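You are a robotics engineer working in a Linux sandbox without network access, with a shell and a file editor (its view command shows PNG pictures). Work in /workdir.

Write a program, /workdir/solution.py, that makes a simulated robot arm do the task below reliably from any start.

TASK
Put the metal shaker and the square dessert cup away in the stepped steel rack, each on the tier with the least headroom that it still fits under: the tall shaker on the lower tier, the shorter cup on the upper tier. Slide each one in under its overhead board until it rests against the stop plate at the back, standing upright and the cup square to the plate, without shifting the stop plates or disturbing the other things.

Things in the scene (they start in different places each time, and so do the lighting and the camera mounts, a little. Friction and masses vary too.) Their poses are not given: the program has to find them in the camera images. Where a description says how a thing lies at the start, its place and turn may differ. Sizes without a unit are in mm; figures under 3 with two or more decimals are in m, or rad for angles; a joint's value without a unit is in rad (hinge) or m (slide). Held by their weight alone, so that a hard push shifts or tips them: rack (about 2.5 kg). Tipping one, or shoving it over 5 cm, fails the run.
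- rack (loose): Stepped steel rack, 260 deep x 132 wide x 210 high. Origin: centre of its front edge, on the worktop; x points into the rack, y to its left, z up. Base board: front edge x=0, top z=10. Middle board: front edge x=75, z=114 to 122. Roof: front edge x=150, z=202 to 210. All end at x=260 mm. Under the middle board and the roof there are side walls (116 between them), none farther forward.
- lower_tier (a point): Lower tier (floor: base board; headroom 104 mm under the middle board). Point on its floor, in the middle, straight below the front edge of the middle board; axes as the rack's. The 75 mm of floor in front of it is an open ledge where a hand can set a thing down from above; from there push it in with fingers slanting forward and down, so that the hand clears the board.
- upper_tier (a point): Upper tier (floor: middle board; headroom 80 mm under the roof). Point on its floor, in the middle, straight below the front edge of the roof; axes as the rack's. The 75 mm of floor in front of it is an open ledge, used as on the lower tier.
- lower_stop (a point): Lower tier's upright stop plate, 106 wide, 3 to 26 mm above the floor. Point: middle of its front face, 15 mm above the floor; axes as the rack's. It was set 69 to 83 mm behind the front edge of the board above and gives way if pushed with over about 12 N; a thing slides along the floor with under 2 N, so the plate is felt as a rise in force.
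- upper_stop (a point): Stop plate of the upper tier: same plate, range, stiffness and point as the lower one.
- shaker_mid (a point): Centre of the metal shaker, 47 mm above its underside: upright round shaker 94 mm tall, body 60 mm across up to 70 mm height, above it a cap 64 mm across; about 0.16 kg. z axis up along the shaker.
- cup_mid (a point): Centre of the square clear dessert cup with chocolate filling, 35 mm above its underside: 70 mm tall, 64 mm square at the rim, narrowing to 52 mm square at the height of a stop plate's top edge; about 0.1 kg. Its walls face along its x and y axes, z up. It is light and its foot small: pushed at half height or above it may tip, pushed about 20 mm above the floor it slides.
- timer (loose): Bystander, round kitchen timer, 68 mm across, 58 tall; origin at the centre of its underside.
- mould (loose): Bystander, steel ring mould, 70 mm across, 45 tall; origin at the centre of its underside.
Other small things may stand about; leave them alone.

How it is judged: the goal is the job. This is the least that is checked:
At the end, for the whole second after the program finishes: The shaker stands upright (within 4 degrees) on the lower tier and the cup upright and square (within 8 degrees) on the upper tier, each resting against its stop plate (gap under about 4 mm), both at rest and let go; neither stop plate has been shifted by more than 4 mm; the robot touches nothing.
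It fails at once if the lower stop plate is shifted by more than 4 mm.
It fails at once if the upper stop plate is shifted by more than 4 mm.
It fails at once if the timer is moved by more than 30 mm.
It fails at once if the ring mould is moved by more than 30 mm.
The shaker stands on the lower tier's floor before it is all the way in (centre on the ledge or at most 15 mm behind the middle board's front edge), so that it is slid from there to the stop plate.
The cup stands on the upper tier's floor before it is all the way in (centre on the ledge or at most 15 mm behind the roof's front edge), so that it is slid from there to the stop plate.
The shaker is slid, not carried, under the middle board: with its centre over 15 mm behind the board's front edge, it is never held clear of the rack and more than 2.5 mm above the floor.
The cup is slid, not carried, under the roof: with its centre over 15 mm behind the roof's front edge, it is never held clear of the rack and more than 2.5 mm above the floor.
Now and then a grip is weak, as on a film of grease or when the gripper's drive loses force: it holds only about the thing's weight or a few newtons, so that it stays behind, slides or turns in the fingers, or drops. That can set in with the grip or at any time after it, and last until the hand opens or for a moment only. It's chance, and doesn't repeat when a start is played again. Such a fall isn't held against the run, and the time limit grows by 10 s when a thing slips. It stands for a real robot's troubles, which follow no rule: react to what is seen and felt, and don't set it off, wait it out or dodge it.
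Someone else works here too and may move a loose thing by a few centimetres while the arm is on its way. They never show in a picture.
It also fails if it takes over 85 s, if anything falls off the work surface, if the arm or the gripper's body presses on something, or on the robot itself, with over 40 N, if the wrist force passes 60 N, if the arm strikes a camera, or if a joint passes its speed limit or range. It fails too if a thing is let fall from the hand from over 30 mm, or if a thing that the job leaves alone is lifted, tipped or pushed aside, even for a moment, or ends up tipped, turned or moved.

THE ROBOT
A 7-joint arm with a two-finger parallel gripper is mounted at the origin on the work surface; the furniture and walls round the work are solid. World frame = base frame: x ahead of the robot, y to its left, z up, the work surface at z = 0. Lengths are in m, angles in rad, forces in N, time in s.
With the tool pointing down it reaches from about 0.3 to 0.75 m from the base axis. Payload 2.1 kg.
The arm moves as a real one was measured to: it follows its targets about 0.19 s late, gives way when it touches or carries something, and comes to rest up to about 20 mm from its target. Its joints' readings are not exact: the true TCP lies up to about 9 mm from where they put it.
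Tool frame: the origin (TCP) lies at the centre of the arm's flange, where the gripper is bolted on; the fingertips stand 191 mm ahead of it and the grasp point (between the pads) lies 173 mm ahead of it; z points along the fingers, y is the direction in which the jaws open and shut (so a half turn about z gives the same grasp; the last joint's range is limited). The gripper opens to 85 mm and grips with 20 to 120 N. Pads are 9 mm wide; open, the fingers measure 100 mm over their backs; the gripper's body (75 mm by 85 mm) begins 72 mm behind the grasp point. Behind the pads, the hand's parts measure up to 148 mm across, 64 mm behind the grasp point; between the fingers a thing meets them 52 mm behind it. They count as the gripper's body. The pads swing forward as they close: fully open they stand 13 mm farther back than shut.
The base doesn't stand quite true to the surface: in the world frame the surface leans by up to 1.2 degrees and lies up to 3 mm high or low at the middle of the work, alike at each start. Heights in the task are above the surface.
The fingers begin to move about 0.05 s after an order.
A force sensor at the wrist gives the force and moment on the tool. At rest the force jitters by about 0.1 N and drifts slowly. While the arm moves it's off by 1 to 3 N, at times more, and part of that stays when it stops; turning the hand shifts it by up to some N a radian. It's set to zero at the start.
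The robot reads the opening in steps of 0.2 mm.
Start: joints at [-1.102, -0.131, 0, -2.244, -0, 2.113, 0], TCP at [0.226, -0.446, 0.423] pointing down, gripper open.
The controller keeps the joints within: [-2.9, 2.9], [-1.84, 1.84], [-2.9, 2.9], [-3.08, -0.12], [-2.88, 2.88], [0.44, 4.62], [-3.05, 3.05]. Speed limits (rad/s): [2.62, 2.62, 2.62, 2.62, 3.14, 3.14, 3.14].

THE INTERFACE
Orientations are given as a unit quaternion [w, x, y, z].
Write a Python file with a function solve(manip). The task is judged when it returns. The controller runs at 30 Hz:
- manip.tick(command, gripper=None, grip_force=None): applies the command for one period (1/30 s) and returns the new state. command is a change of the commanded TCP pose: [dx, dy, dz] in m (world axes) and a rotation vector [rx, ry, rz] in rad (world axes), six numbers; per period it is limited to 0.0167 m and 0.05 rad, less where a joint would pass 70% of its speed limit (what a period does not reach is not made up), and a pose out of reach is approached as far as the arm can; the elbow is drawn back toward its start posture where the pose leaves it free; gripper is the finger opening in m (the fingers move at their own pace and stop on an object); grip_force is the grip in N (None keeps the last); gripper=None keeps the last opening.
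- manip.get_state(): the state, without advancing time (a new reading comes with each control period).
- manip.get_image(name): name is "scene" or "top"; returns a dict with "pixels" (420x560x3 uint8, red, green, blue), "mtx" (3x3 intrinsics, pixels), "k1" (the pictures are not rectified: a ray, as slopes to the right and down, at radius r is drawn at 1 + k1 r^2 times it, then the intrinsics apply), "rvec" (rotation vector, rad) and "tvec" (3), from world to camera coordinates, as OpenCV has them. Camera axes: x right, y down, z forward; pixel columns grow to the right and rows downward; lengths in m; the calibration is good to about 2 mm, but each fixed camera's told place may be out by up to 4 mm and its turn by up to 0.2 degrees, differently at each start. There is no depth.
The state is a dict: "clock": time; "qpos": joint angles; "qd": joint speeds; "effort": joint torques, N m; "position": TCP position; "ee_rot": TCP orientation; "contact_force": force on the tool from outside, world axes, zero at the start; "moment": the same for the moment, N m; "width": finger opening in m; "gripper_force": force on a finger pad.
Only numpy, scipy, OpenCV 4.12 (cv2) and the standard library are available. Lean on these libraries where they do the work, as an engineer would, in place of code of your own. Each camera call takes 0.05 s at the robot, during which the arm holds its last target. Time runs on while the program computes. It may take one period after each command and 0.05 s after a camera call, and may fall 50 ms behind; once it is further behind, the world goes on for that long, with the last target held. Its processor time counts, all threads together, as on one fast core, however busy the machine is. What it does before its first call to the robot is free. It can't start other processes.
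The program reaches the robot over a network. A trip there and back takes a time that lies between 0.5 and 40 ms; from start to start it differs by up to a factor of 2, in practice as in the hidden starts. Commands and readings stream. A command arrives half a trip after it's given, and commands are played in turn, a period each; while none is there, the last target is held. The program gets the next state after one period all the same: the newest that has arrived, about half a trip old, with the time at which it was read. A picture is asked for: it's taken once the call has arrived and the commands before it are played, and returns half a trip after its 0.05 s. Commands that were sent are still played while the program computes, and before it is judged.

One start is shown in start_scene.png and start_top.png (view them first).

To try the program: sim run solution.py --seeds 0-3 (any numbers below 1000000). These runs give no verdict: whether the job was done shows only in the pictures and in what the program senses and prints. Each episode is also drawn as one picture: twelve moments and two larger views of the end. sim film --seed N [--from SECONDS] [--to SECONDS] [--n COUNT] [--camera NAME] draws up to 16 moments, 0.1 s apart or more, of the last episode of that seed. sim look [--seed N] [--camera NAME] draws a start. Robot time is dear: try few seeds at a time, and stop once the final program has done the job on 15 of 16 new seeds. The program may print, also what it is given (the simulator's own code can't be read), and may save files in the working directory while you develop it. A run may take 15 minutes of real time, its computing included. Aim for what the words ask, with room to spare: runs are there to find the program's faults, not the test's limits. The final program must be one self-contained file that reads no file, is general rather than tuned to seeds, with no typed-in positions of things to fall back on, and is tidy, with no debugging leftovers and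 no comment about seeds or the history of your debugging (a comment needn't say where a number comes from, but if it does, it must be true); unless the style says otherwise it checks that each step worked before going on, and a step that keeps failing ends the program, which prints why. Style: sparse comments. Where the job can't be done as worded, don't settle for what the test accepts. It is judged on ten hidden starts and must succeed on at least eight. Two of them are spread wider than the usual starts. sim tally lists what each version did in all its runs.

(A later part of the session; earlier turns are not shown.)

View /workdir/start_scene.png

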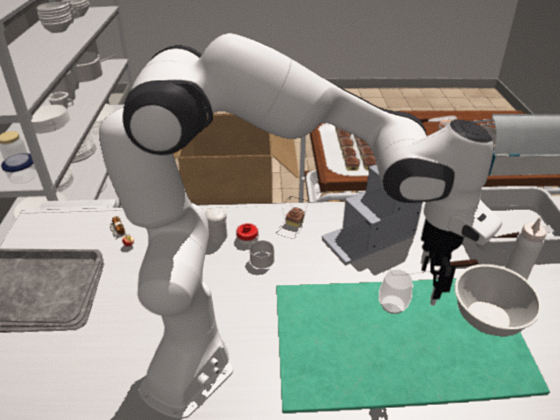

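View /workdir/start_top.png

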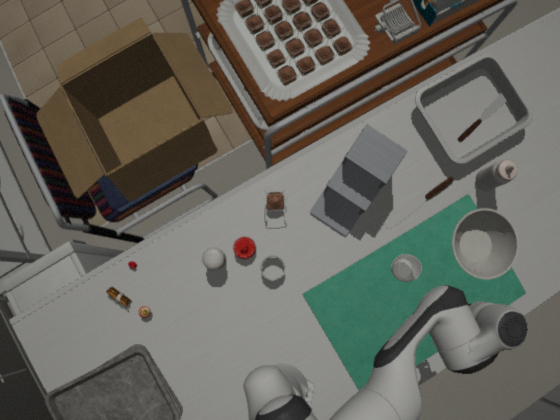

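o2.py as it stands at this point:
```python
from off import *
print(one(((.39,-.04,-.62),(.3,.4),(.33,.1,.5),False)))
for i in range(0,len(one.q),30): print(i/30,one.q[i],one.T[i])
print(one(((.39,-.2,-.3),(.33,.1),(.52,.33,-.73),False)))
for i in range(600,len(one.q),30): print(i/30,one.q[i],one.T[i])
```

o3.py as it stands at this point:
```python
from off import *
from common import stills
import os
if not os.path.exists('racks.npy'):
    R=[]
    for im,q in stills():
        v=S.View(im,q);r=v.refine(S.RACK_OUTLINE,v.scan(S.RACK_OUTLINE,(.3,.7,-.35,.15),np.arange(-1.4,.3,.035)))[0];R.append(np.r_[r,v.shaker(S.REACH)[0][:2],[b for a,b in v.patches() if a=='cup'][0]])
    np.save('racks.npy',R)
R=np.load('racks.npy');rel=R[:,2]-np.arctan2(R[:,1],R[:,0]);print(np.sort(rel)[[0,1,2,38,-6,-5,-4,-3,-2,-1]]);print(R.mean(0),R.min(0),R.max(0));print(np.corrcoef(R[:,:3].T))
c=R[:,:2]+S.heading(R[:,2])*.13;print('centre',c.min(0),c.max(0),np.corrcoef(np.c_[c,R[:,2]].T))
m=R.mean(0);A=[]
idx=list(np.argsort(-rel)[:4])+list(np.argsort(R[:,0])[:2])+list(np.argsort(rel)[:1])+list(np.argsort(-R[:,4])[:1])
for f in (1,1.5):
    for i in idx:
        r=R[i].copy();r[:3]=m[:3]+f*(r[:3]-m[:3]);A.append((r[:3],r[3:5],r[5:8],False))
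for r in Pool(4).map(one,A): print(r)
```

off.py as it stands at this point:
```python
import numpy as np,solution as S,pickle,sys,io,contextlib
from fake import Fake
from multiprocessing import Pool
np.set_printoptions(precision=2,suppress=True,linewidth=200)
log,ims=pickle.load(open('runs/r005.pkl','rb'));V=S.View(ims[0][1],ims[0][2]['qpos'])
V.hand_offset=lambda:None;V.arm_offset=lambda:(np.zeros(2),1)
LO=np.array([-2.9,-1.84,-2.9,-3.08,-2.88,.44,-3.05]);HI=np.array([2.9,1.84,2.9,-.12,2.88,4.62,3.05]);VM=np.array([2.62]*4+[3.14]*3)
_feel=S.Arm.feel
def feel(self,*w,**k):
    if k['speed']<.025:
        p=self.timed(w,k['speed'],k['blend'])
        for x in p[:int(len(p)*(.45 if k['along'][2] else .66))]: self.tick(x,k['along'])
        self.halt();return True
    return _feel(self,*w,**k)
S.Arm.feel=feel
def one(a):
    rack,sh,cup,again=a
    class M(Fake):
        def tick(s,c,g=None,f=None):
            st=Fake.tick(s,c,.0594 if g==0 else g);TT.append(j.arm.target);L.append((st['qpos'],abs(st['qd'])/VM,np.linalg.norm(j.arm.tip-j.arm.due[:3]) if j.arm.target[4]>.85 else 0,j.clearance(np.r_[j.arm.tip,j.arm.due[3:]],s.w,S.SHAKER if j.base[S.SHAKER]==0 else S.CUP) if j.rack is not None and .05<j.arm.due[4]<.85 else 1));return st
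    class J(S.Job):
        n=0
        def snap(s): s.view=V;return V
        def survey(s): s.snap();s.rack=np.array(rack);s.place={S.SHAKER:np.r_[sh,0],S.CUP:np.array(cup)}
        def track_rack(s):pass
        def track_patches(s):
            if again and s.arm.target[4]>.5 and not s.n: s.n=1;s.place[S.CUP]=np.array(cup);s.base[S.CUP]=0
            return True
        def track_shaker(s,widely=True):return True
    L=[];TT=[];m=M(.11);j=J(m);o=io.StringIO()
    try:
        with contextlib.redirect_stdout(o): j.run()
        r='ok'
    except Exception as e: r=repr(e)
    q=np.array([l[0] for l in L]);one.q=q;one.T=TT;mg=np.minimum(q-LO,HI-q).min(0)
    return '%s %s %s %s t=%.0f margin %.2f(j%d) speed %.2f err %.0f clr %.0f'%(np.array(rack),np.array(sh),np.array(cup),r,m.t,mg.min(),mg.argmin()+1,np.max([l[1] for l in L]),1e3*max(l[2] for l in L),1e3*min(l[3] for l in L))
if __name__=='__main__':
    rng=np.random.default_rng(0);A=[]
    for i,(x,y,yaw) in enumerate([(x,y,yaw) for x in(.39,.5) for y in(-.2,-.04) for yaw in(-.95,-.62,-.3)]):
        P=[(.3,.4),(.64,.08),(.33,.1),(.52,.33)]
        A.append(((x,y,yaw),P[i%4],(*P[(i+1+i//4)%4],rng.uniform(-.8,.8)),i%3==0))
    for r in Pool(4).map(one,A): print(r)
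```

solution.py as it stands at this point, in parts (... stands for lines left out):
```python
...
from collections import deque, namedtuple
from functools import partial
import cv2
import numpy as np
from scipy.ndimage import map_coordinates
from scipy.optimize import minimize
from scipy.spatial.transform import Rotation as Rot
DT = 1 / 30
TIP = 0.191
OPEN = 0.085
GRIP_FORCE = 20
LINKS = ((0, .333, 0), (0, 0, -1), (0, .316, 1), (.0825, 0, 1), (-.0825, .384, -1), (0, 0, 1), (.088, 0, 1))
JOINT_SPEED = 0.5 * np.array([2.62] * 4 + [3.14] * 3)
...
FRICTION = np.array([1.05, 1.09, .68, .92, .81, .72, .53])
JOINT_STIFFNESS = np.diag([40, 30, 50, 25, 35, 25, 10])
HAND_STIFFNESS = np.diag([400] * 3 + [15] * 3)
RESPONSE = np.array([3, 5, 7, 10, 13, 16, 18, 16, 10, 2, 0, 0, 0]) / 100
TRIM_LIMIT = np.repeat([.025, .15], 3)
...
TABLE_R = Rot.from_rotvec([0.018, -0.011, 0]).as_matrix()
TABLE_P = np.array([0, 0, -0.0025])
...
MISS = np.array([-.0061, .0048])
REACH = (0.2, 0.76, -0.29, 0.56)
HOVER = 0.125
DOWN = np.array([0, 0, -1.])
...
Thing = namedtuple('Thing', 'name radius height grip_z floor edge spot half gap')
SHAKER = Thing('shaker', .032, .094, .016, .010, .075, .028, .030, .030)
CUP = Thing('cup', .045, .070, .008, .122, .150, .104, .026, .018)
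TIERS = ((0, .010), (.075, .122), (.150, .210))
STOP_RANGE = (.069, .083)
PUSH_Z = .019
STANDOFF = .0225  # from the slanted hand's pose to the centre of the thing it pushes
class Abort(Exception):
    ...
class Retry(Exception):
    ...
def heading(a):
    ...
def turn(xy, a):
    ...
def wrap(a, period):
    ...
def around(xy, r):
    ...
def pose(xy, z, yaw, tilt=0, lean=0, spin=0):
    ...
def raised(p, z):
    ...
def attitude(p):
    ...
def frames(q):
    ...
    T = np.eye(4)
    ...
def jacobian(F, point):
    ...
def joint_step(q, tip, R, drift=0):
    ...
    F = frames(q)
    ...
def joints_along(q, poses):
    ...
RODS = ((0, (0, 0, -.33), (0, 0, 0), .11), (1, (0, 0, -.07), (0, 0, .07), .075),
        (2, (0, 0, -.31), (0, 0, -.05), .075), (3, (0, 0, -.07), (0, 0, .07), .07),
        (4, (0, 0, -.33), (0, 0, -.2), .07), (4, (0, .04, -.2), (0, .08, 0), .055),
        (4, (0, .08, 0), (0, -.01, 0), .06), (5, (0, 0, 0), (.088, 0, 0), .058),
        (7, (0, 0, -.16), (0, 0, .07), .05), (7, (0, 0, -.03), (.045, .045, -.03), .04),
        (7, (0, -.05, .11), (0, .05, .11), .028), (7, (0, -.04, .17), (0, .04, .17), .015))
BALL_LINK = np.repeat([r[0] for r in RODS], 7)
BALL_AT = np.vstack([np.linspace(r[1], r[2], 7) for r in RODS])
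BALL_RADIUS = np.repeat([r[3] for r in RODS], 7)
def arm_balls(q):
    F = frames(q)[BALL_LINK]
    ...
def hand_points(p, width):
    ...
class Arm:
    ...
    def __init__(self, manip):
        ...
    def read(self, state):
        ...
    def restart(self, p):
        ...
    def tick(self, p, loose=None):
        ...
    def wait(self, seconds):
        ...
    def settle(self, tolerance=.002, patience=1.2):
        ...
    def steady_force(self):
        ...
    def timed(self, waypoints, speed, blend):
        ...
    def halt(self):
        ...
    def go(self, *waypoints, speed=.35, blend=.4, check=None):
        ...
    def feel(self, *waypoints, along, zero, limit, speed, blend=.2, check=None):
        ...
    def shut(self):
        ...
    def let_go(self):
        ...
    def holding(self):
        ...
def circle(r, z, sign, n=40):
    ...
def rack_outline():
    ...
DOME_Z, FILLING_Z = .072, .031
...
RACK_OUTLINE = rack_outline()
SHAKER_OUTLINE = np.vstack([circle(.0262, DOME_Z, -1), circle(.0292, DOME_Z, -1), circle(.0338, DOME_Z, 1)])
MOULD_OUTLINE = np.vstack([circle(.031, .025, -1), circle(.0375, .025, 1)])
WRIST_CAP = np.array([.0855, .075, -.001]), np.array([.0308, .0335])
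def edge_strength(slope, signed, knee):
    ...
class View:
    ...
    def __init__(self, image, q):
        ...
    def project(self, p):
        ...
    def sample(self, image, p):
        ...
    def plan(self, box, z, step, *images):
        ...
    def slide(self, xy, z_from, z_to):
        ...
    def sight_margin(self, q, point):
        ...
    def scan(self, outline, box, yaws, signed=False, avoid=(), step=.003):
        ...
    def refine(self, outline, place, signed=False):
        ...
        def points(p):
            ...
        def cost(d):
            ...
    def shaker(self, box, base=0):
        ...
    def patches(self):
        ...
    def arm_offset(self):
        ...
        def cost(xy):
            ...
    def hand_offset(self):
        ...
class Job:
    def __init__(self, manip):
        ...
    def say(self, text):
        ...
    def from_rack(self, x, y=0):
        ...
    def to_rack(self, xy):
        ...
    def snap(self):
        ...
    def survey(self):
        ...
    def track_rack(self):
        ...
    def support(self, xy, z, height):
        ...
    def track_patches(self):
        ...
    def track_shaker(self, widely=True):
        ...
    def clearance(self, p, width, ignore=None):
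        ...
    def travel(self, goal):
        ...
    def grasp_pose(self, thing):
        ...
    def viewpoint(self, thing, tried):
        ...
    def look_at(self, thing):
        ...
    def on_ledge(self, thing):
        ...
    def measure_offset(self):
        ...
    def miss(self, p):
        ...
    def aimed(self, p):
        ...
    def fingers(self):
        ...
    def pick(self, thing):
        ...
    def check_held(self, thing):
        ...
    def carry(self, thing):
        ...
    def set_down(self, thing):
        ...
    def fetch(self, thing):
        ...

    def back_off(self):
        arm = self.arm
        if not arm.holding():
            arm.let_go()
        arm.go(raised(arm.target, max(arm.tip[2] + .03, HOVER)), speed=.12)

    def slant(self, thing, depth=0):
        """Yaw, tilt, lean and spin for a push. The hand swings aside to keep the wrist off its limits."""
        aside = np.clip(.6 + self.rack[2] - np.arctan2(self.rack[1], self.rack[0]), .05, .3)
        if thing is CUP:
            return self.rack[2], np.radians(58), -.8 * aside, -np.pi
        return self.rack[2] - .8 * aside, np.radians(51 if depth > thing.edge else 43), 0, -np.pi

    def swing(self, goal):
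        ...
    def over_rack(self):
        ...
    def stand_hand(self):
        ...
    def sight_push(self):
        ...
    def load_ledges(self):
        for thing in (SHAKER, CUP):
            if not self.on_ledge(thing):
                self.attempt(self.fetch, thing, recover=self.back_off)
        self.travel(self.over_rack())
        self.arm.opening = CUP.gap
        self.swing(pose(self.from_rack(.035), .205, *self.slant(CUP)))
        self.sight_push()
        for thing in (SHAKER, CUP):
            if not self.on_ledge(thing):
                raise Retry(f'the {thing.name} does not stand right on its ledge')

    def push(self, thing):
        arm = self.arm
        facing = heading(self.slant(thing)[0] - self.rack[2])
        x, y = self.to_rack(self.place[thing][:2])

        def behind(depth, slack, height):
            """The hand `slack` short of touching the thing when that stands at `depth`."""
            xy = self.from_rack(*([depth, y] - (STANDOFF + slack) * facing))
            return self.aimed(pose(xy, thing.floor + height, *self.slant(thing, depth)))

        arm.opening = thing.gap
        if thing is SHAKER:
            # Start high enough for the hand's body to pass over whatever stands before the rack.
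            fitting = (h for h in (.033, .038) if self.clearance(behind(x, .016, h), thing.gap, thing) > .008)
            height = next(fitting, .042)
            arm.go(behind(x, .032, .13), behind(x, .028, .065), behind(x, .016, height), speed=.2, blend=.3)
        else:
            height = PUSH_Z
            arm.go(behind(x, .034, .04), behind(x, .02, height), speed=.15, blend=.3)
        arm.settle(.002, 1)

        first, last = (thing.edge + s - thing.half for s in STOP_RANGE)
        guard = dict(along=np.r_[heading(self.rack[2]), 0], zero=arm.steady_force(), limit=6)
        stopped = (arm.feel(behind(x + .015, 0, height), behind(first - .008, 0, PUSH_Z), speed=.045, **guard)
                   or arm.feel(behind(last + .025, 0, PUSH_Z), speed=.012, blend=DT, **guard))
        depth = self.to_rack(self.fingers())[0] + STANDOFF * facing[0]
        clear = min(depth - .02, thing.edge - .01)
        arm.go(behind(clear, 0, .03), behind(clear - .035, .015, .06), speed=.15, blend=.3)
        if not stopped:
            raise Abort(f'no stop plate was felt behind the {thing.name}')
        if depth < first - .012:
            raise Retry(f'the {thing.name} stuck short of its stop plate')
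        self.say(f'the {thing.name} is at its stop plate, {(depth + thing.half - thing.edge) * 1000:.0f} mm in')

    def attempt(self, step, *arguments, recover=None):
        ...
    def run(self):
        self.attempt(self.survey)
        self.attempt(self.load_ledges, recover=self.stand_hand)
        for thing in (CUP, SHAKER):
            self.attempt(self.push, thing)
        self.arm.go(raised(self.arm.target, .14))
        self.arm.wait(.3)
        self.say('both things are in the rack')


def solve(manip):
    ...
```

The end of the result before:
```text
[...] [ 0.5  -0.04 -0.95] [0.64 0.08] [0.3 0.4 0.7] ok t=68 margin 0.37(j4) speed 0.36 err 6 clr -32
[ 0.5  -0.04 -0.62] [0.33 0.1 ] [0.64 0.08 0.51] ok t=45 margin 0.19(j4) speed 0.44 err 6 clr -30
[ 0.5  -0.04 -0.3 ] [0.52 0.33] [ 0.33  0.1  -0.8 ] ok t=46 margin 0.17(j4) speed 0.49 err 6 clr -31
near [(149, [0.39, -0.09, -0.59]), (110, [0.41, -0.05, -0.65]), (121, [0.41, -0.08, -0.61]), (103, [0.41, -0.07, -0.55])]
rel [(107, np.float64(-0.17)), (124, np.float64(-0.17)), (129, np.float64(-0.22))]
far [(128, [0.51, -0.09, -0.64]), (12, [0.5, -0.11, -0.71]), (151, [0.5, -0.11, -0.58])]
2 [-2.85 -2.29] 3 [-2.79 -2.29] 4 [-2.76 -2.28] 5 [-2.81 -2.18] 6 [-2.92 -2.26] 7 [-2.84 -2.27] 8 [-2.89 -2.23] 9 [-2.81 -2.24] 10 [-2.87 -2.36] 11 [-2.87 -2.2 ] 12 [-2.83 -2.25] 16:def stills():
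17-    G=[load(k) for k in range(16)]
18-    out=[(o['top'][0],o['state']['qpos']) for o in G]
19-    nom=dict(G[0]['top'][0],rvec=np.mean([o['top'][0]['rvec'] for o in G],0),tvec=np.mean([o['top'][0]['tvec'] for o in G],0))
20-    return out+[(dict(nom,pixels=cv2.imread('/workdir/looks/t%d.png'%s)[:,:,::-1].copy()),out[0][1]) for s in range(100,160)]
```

```bash
cd /workdir && sed -i 's/.05<j.arm.due\[4\]<.85/.05<j.arm.due[4]<.7/' off.py && cat > o2.py <<'E'
from off import *
print(one(((.36,-.09,-.57),(.37,.21),(.47,.05,-.78),False)))
for i in range(780,len(one.q),12): print('%.1f'%(i/30),one.q[i],one.T[i])
E
OMP_NUM_THREADS=1 python3 o2.py
```

```text
[ 0.36 -0.09 -0.57] [0.37 0.21] [ 0.47  0.05 -0.78] ok t=45 margin -0.06(j4) speed 0.49 err 8 clr 40
26.0 [-0.22 -0.35  0.1  -2.52 -0.46  2.22 -0.12] [ 0.43 -0.13  0.24 -0.57  0.34 -0.41 -1.05]
26.4 [-0.16 -0.41  0.12 -2.62 -0.68  2.25 -0.38] [ 0.42 -0.13  0.23 -0.57  0.49 -0.5  -1.51]
26.8 [-0.11 -0.49  0.12 -2.74 -0.88  2.31 -0.68] [ 0.41 -0.12  0.23 -0.57  0.65 -0.49 -2.01]
27.2 [-0.08 -0.61  0.08 -2.9  -1.14  2.44 -0.99] [ 0.4  -0.12  0.22 -0.57  0.82 -0.39 -2.56]
27.6 [-0.1  -0.73  0.01 -3.06 -1.56  2.6  -1.17] [ 0.39 -0.11  0.21 -0.57  0.99 -0.24 -3.08]
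28.0 [-0.13 -0.78  0.01 -3.12 -1.82  2.64 -1.17] [ 0.39 -0.11  0.2  -0.57  1.01 -0.22 -3.14]
28.4 [-0.13 -0.76  0.01 -3.12 -1.89  2.64 -1.12] [ 0.4  -0.11  0.18 -0.57  1.01 -0.22 -3.14]
28.8 [-0.1  -0.54 -0.   -3.07 -2.13  2.54 -0.82] [ 0.41 -0.12  0.14 -0.57  1.01 -0.22 -3.14]
29.2 [-0.09 -0.38 -0.01 -3.   -2.19  2.5  -0.74] [ 0.41 -0.12  0.14 -0.57  1.01 -0.22 -3.14]
29.6 [-0.08 -0.37 -0.01 -3.   -2.21  2.5  -0.72] [ 0.41 -0.12  0.14 -0.57  1.01 -0.22 -3.14]
30.0 [-0.08 -0.36 -0.03 -2.98 -2.23  2.5  -0.72] [ 0.43 -0.13  0.14 -0.57  1.01 -0.22 -3.14]
30.4 [-0.08 -0.3  -0.05 -2.93 -2.27  2.5  -0.69] [ 0.44 -0.14  0.14 -0.57  1.01 -0.22 -3.14]
30.8 [-0.1  -0.24 -0.06 -2.88 -2.3   2.51 -0.68] [ 0.46 -0.15  0.14 -0.57  1.01 -0.22 -3.14]
31.2 [-0.12 -0.19 -0.07 -2.82 -2.33  2.52 -0.67] [ 0.47 -0.16  0.14 -0.57  1.01 -0.22 -3.14]
31.6 [-0.14 -0.15 -0.07 -2.77 -2.35  2.53 -0.67] [ 0.49 -0.17  0.14 -0.57  1.01 -0.22 -3.14]
32.0 [-0.15 -0.1  -0.07 -2.72 -2.37  2.54 -0.66] [ 0.5  -0.18  0.14 -0.57  1.01 -0.22 -3.14]
32.4 [-0.16 -0.09 -0.07 -2.7  -2.38  2.55 -0.66] [ 0.5  -0.18  0.14 -0.57  1.01 -0.22 -3.14]
32.8 [-0.16 -0.07 -0.07 -2.69 -2.38  2.55 -0.66] [ 0.51 -0.18  0.14 -0.57  1.01 -0.22 -3.14]
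33.2 [-0.17 -0.06 -0.07 -2.67 -2.38  2.56 -0.66] [ 0.51 -0.19  0.14 -0.57  1.01 -0.22 -3.14]
33.6 [-0.18 -0.05 -0.07 -2.66 -2.39  2.56 -0.66] [ 0.51 -0.19  0.14 -0.57  1.01 -0.22 -3.14]
34.0 [-0.19 -0.04 -0.06 -2.64 -2.39  2.57 -0.66] [ 0.52 -0.19  0.14 -0.57  1.01 -0.22 -3.14]
34.4 [-0.2  -0.03 -0.06 -2.63 -2.4   2.57 -0.66] [ 0.52 -0.19  0.14 -0.57  1.01 -0.22 -3.14]
34.8 [-0.2  -0.03 -0.05 -2.63 -2.4   2.57 -0.66] [ 0.5  -0.18  0.14 -0.57  1.01 -0.22 -3.14]
35.2 [-0.2  -0.15 -0.01 -2.76 -2.34  2.57 -0.67] [ 0.45 -0.15  0.16 -0.57  1.01 -0.22 -3.14]
35.6 [-0.2  -0.38  0.03 -2.92 -2.18  2.61 -0.81] [ 0.42 -0.13  0.18 -0.57  1.01 -0.22 -3.14]
36.0 [-0.2  -0.53  0.07 -3.01 -2.03  2.64 -0.9 ] [ 0.39 -0.1   0.17 -0.66  0.91 -0.13 -3.14]
36.4 [-0.15 -0.65  0.09 -3.11 -1.52  2.7  -1.12] [ 0.35 -0.07  0.13 -0.79  0.75 -0.   -3.14]
36.8 [-0.14 -0.54  0.11 -3.13 -1.74  2.72 -0.77] [ 0.35 -0.07  0.06 -0.79  0.75  0.   -3.14]
37.2 [-0.13 -0.21  0.11 -3.01 -2.01  2.63 -0.43] [ 0.36 -0.08  0.04 -0.79  0.75  0.   -3.14]
37.6 [-0.12 -0.14  0.1  -2.98 -2.08  2.6  -0.36] [ 0.36 -0.08  0.04 -0.79  0.75  0.   -3.14]
38.0 [-0.11 -0.15  0.09 -2.98 -2.08  2.6  -0.36] [ 0.36 -0.08  0.04 -0.79  0.75  0.   -3.14]
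38.4 [-0.11 -0.13  0.05 -2.95 -2.11  2.61 -0.37] [ 0.38 -0.09  0.04 -0.79  0.75  0.   -3.14]
38.8 [-0.11 -0.08  0.03 -2.91 -2.15  2.6  -0.36] [ 0.39 -0.1   0.04 -0.79  0.78  0.   -3.14]
39.2 [-0.11 -0.03  0.03 -2.87 -2.2   2.56 -0.31] [ 0.41 -0.11  0.04 -0.79  0.82  0.   -3.14]
39.6 [-0.11  0.04  0.03 -2.83 -2.23  2.51 -0.27] [ 0.42 -0.12  0.03 -0.79  0.85  0.   -3.14]
40.0 [-0.11  0.09  0.03 -2.79 -2.27  2.45 -0.23] [ 0.43 -0.13  0.03 -0.79  0.89  0.   -3.14]
40.4 [-0.11  0.12  0.03 -2.77 -2.28  2.44 -0.22] [ 0.44 -0.13  0.03 -0.79  0.89  0.   -3.14]
40.8 [-0.11  0.13  0.02 -2.76 -2.28  2.44 -0.22] [ 0.44 -0.14  0.03 -0.79  0.89  0.   -3.14]
41.2 [-0.11  0.14  0.01 -2.75 -2.29  2.44 -0.22] [ 0.44 -0.14  0.03 -0.79  0.89  0.   -3.14]
41.6 [-0.11  0.15  0.01 -2.74 -2.29  2.44 -0.22] [ 0.45 -0.14  0.03 -0.79  0.89  0.   -3.14]
42.0 [-0.11  0.15  0.   -2.72 -2.3   2.45 -0.22] [ 0.45 -0.14  0.03 -0.79  0.89  0.   -3.14]
42.4 [-0.11  0.16 -0.01 -2.71 -2.3   2.45 -0.23] [ 0.46 -0.15  0.03 -0.79  0.89  0.   -3.14]
42.8 [-0.11  0.17 -0.01 -2.7  -2.31  2.46 -0.23] [ 0.45 -0.14  0.03 -0.79  0.87  0.   -3.14]
43.2 [-0.11  0.1  -0.01 -2.75 -2.25  2.55 -0.29] [ 0.4  -0.11  0.04 -0.79  0.77  0.   -3.14]
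43.6 [-0.11 -0.1   0.01 -2.89 -2.09  2.64 -0.43] [ 0.36 -0.08  0.07 -0.79  0.75  0.   -3.14]
44.0 [-0.1  -0.27  0.04 -3.01 -1.96  2.66 -0.54] [ 0.36 -0.08  0.09 -0.79  0.75  0.   -3.14]
44.4 [-0.12 -0.47  0.03 -3.06 -1.67  2.72 -0.89] [ 0.36 -0.08  0.14 -0.79  0.75  0.   -3.14]
44.8 [-0.12 -0.65  0.02 -3.12 -1.52  2.72 -1.07] [ 0.36 -0.08  0.14 -0.79  0.75  0.   -3.14]
```

```bash
cd /workdir && python3 - <<'E'
s=open('solution.py').read()
def rep(a,b,n=1):
    global s
    assert s.count(a)==n,(a,s.count(a)); s=s.replace(a,b)
a=s.index('    def slant(self'); b=s.index("    def swing")
s=s[:a]+'''    def slant(self, thing, depth, height):
        """Yaw, tilt, lean and spin for a push. Swinging aside spares the wrist's range, steepening the elbow's."""
        aside = np.clip(.42 + .8 * (self.rack[2] - np.arctan2(self.rack[1], self.rack[0])), .03, .27)
        steeper = 2.6 * max(0, height - .035)
        if thing is CUP:
            return self.rack[2], np.radians(58) - steeper, -aside, -np.pi
        return self.rack[2] - aside, np.radians(51 if depth > thing.edge else 43) - steeper, 0, -np.pi

'''+s[b:]
rep("self.slant(thing)[0]","self.slant(thing, 0, 0)[0]")
rep("self.slant(thing, depth)","self.slant(thing, depth, height)")
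rep("self.swing(pose(self.from_rack(.035), .205, *self.slant(CUP)))","self.swing(pose(self.from_rack(.035), CUP.floor + .08, *self.slant(CUP, 0, .08)))")
rep("""        self.arm.go(raised(self.arm.target, .14))
        self.arm.wait(.3)""","""        self.arm.wait(.4)""")
open('solution.py','w').write(s)
E
sed -i 's/.05<j.arm.due\[4\]<.7/.05<j.arm.due[4] and j.arm.due[2]>.1 and j.arm.opening!=S.CUP.gap/' off.py; OMP_NUM_THREADS=1 python3 o3.py | tail -16;OMP_NUM_THREADS=1 python3 off.py
```

```text
[ 0.45 -0.19 -0.56] [0.5  0.01] [ 0.41  0.21 -0.7 ] ok t=45 margin 0.26(j4) speed 0.52 err 6 clr 19
[ 0.4  -0.15 -0.54] [ 0.57 -0.  ] [0.45 0.17 0.56] ok t=45 margin 0.10(j4) speed 0.53 err 7 clr 19
[ 0.44 -0.16 -0.57] [0.35 0.27] [ 0.43 -0.02 -0.25] ok t=46 margin 0.26(j4) speed 0.53 err 6 clr 19
[ 0.45 -0.14 -0.53] [0.34 0.36] [ 0.47  0.16 -0.04] ok t=48 margin 0.27(j4) speed 0.52 err 6 clr 19
[ 0.39 -0.09 -0.59] [0.37 0.21] [ 0.47  0.05 -0.78] ok t=45 margin 0.04(j4) speed 0.55 err 7 clr 17
[ 0.4  -0.15 -0.54] [ 0.57 -0.  ] [0.45 0.17 0.56] ok t=45 margin 0.10(j4) speed 0.53 err 7 clr 19
[ 0.46  0.02 -0.72] [0.32 0.33] [0.47 0.17 0.01] ok t=45 margin 0.32(j4) speed 0.52 err 6 clr 13
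[ 0.46 -0.03 -0.55] [0.4 0.4] [ 0.51  0.17 -0.57] ok t=47 margin 0.21(j4) speed 0.53 err 6 clr 18
[ 0.45 -0.23 -0.52] [0.5  0.01] [ 0.41  0.21 -0.7 ] ok t=46 margin 0.18(j5) speed 0.61 err 7 clr 19
[ 0.37 -0.18 -0.49] [ 0.57 -0.  ] [0.45 0.17 0.56] ok t=48 margin -0.08(j4) speed 1.04 err 7 clr 14
[ 0.44 -0.19 -0.54] [0.35 0.27] [ 0.43 -0.02 -0.25] ok t=46 margin 0.27(j4) speed 0.53 err 6 clr 20
[ 0.46 -0.16 -0.47] [0.34 0.36] [ 0.47  0.16 -0.04] ok t=48 margin 0.28(j4) speed 0.53 err 6 clr 20
[ 0.36 -0.09 -0.57] [0.37 0.21] [ 0.47  0.05 -0.78] ok t=45 margin -0.06(j4) speed 0.65 err 8 clr 16
[ 0.37 -0.18 -0.49] [ 0.57 -0.  ] [0.45 0.17 0.56] ok t=48 margin -0.08(j4) speed 1.04 err 7 clr 14
[ 0.47  0.08 -0.76] [0.32 0.33] [0.47 0.17 0.01] ok t=45 margin 0.41(j4) speed 0.51 err 6 clr 9
[ 0.46  0.01 -0.51] [0.4 0.4] [ 0.51  0.17 -0.57] ok t=46 margin 0.23(j4) speed 0.52 err 7 clr 17
[ 0.39 -0.2  -0.95] [0.3 0.4] [0.64 0.08 0.22] ok t=68 margin 0.16(j4) speed 0.53 err 6 clr 18
[ 0.39 -0.2  -0.62] [0.64 0.08] [ 0.33  0.1  -0.37] ok t=46 margin 0.15(j4) speed 0.53 err 6 clr 20
[ 0.39 -0.2  -0.3 ] [0.33 0.1 ] [ 0.52  0.33 -0.73] ok t=48 margin -0.24(j5) speed 0.55 err 7 clr 17
[ 0.39 -0.04 -0.95] [0.52 0.33] [ 0.3   0.4  -0.77] ok t=68 margin 0.14(j4) speed 0.52 err 7 clr 10
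[ 0.39 -0.04 -0.62] [0.3 0.4] [0.33 0.1  0.5 ] ok t=46 margin 0.01(j4) speed 0.53 err 8 clr 16
[ 0.39 -0.04 -0.3 ] [0.64 0.08] [0.52 0.33 0.66] ok t=47 margin -0.00(j4) speed 0.62 err 7 clr 17
[ 0.5  -0.2  -0.95] [0.33 0.1 ] [0.3  0.4  0.17] ok t=70 margin 0.19(j4) speed 0.52 err 6 clr 15
[ 0.5  -0.2  -0.62] [0.52 0.33] [0.64 0.08 0.37] ok t=48 margin 0.46(j4) speed 0.52 err 6 clr 19
[ 0.5 -0.2 -0.3] [0.3 0.4] [0.52 0.33 0.07] ok t=52 margin -0.08(j5) speed 0.64 err 7 clr 18
[ 0.5  -0.04 -0.95] [0.64 0.08] [0.3 0.4 0.7] ok t=67 margin 0.37(j4) speed 0.49 err 6 clr 9
[ 0.5  -0.04 -0.62] [0.33 0.1 ] [0.64 0.08 0.51] ok t=44 margin 0.19(j4) speed 0.52 err 6 clr 18
[ 0.5  -0.04 -0.3 ] [0.52 0.33] [ 0.33  0.1  -0.8 ] ok t=46 margin 0.17(j4) speed 0.52 err 6 clr 19
```

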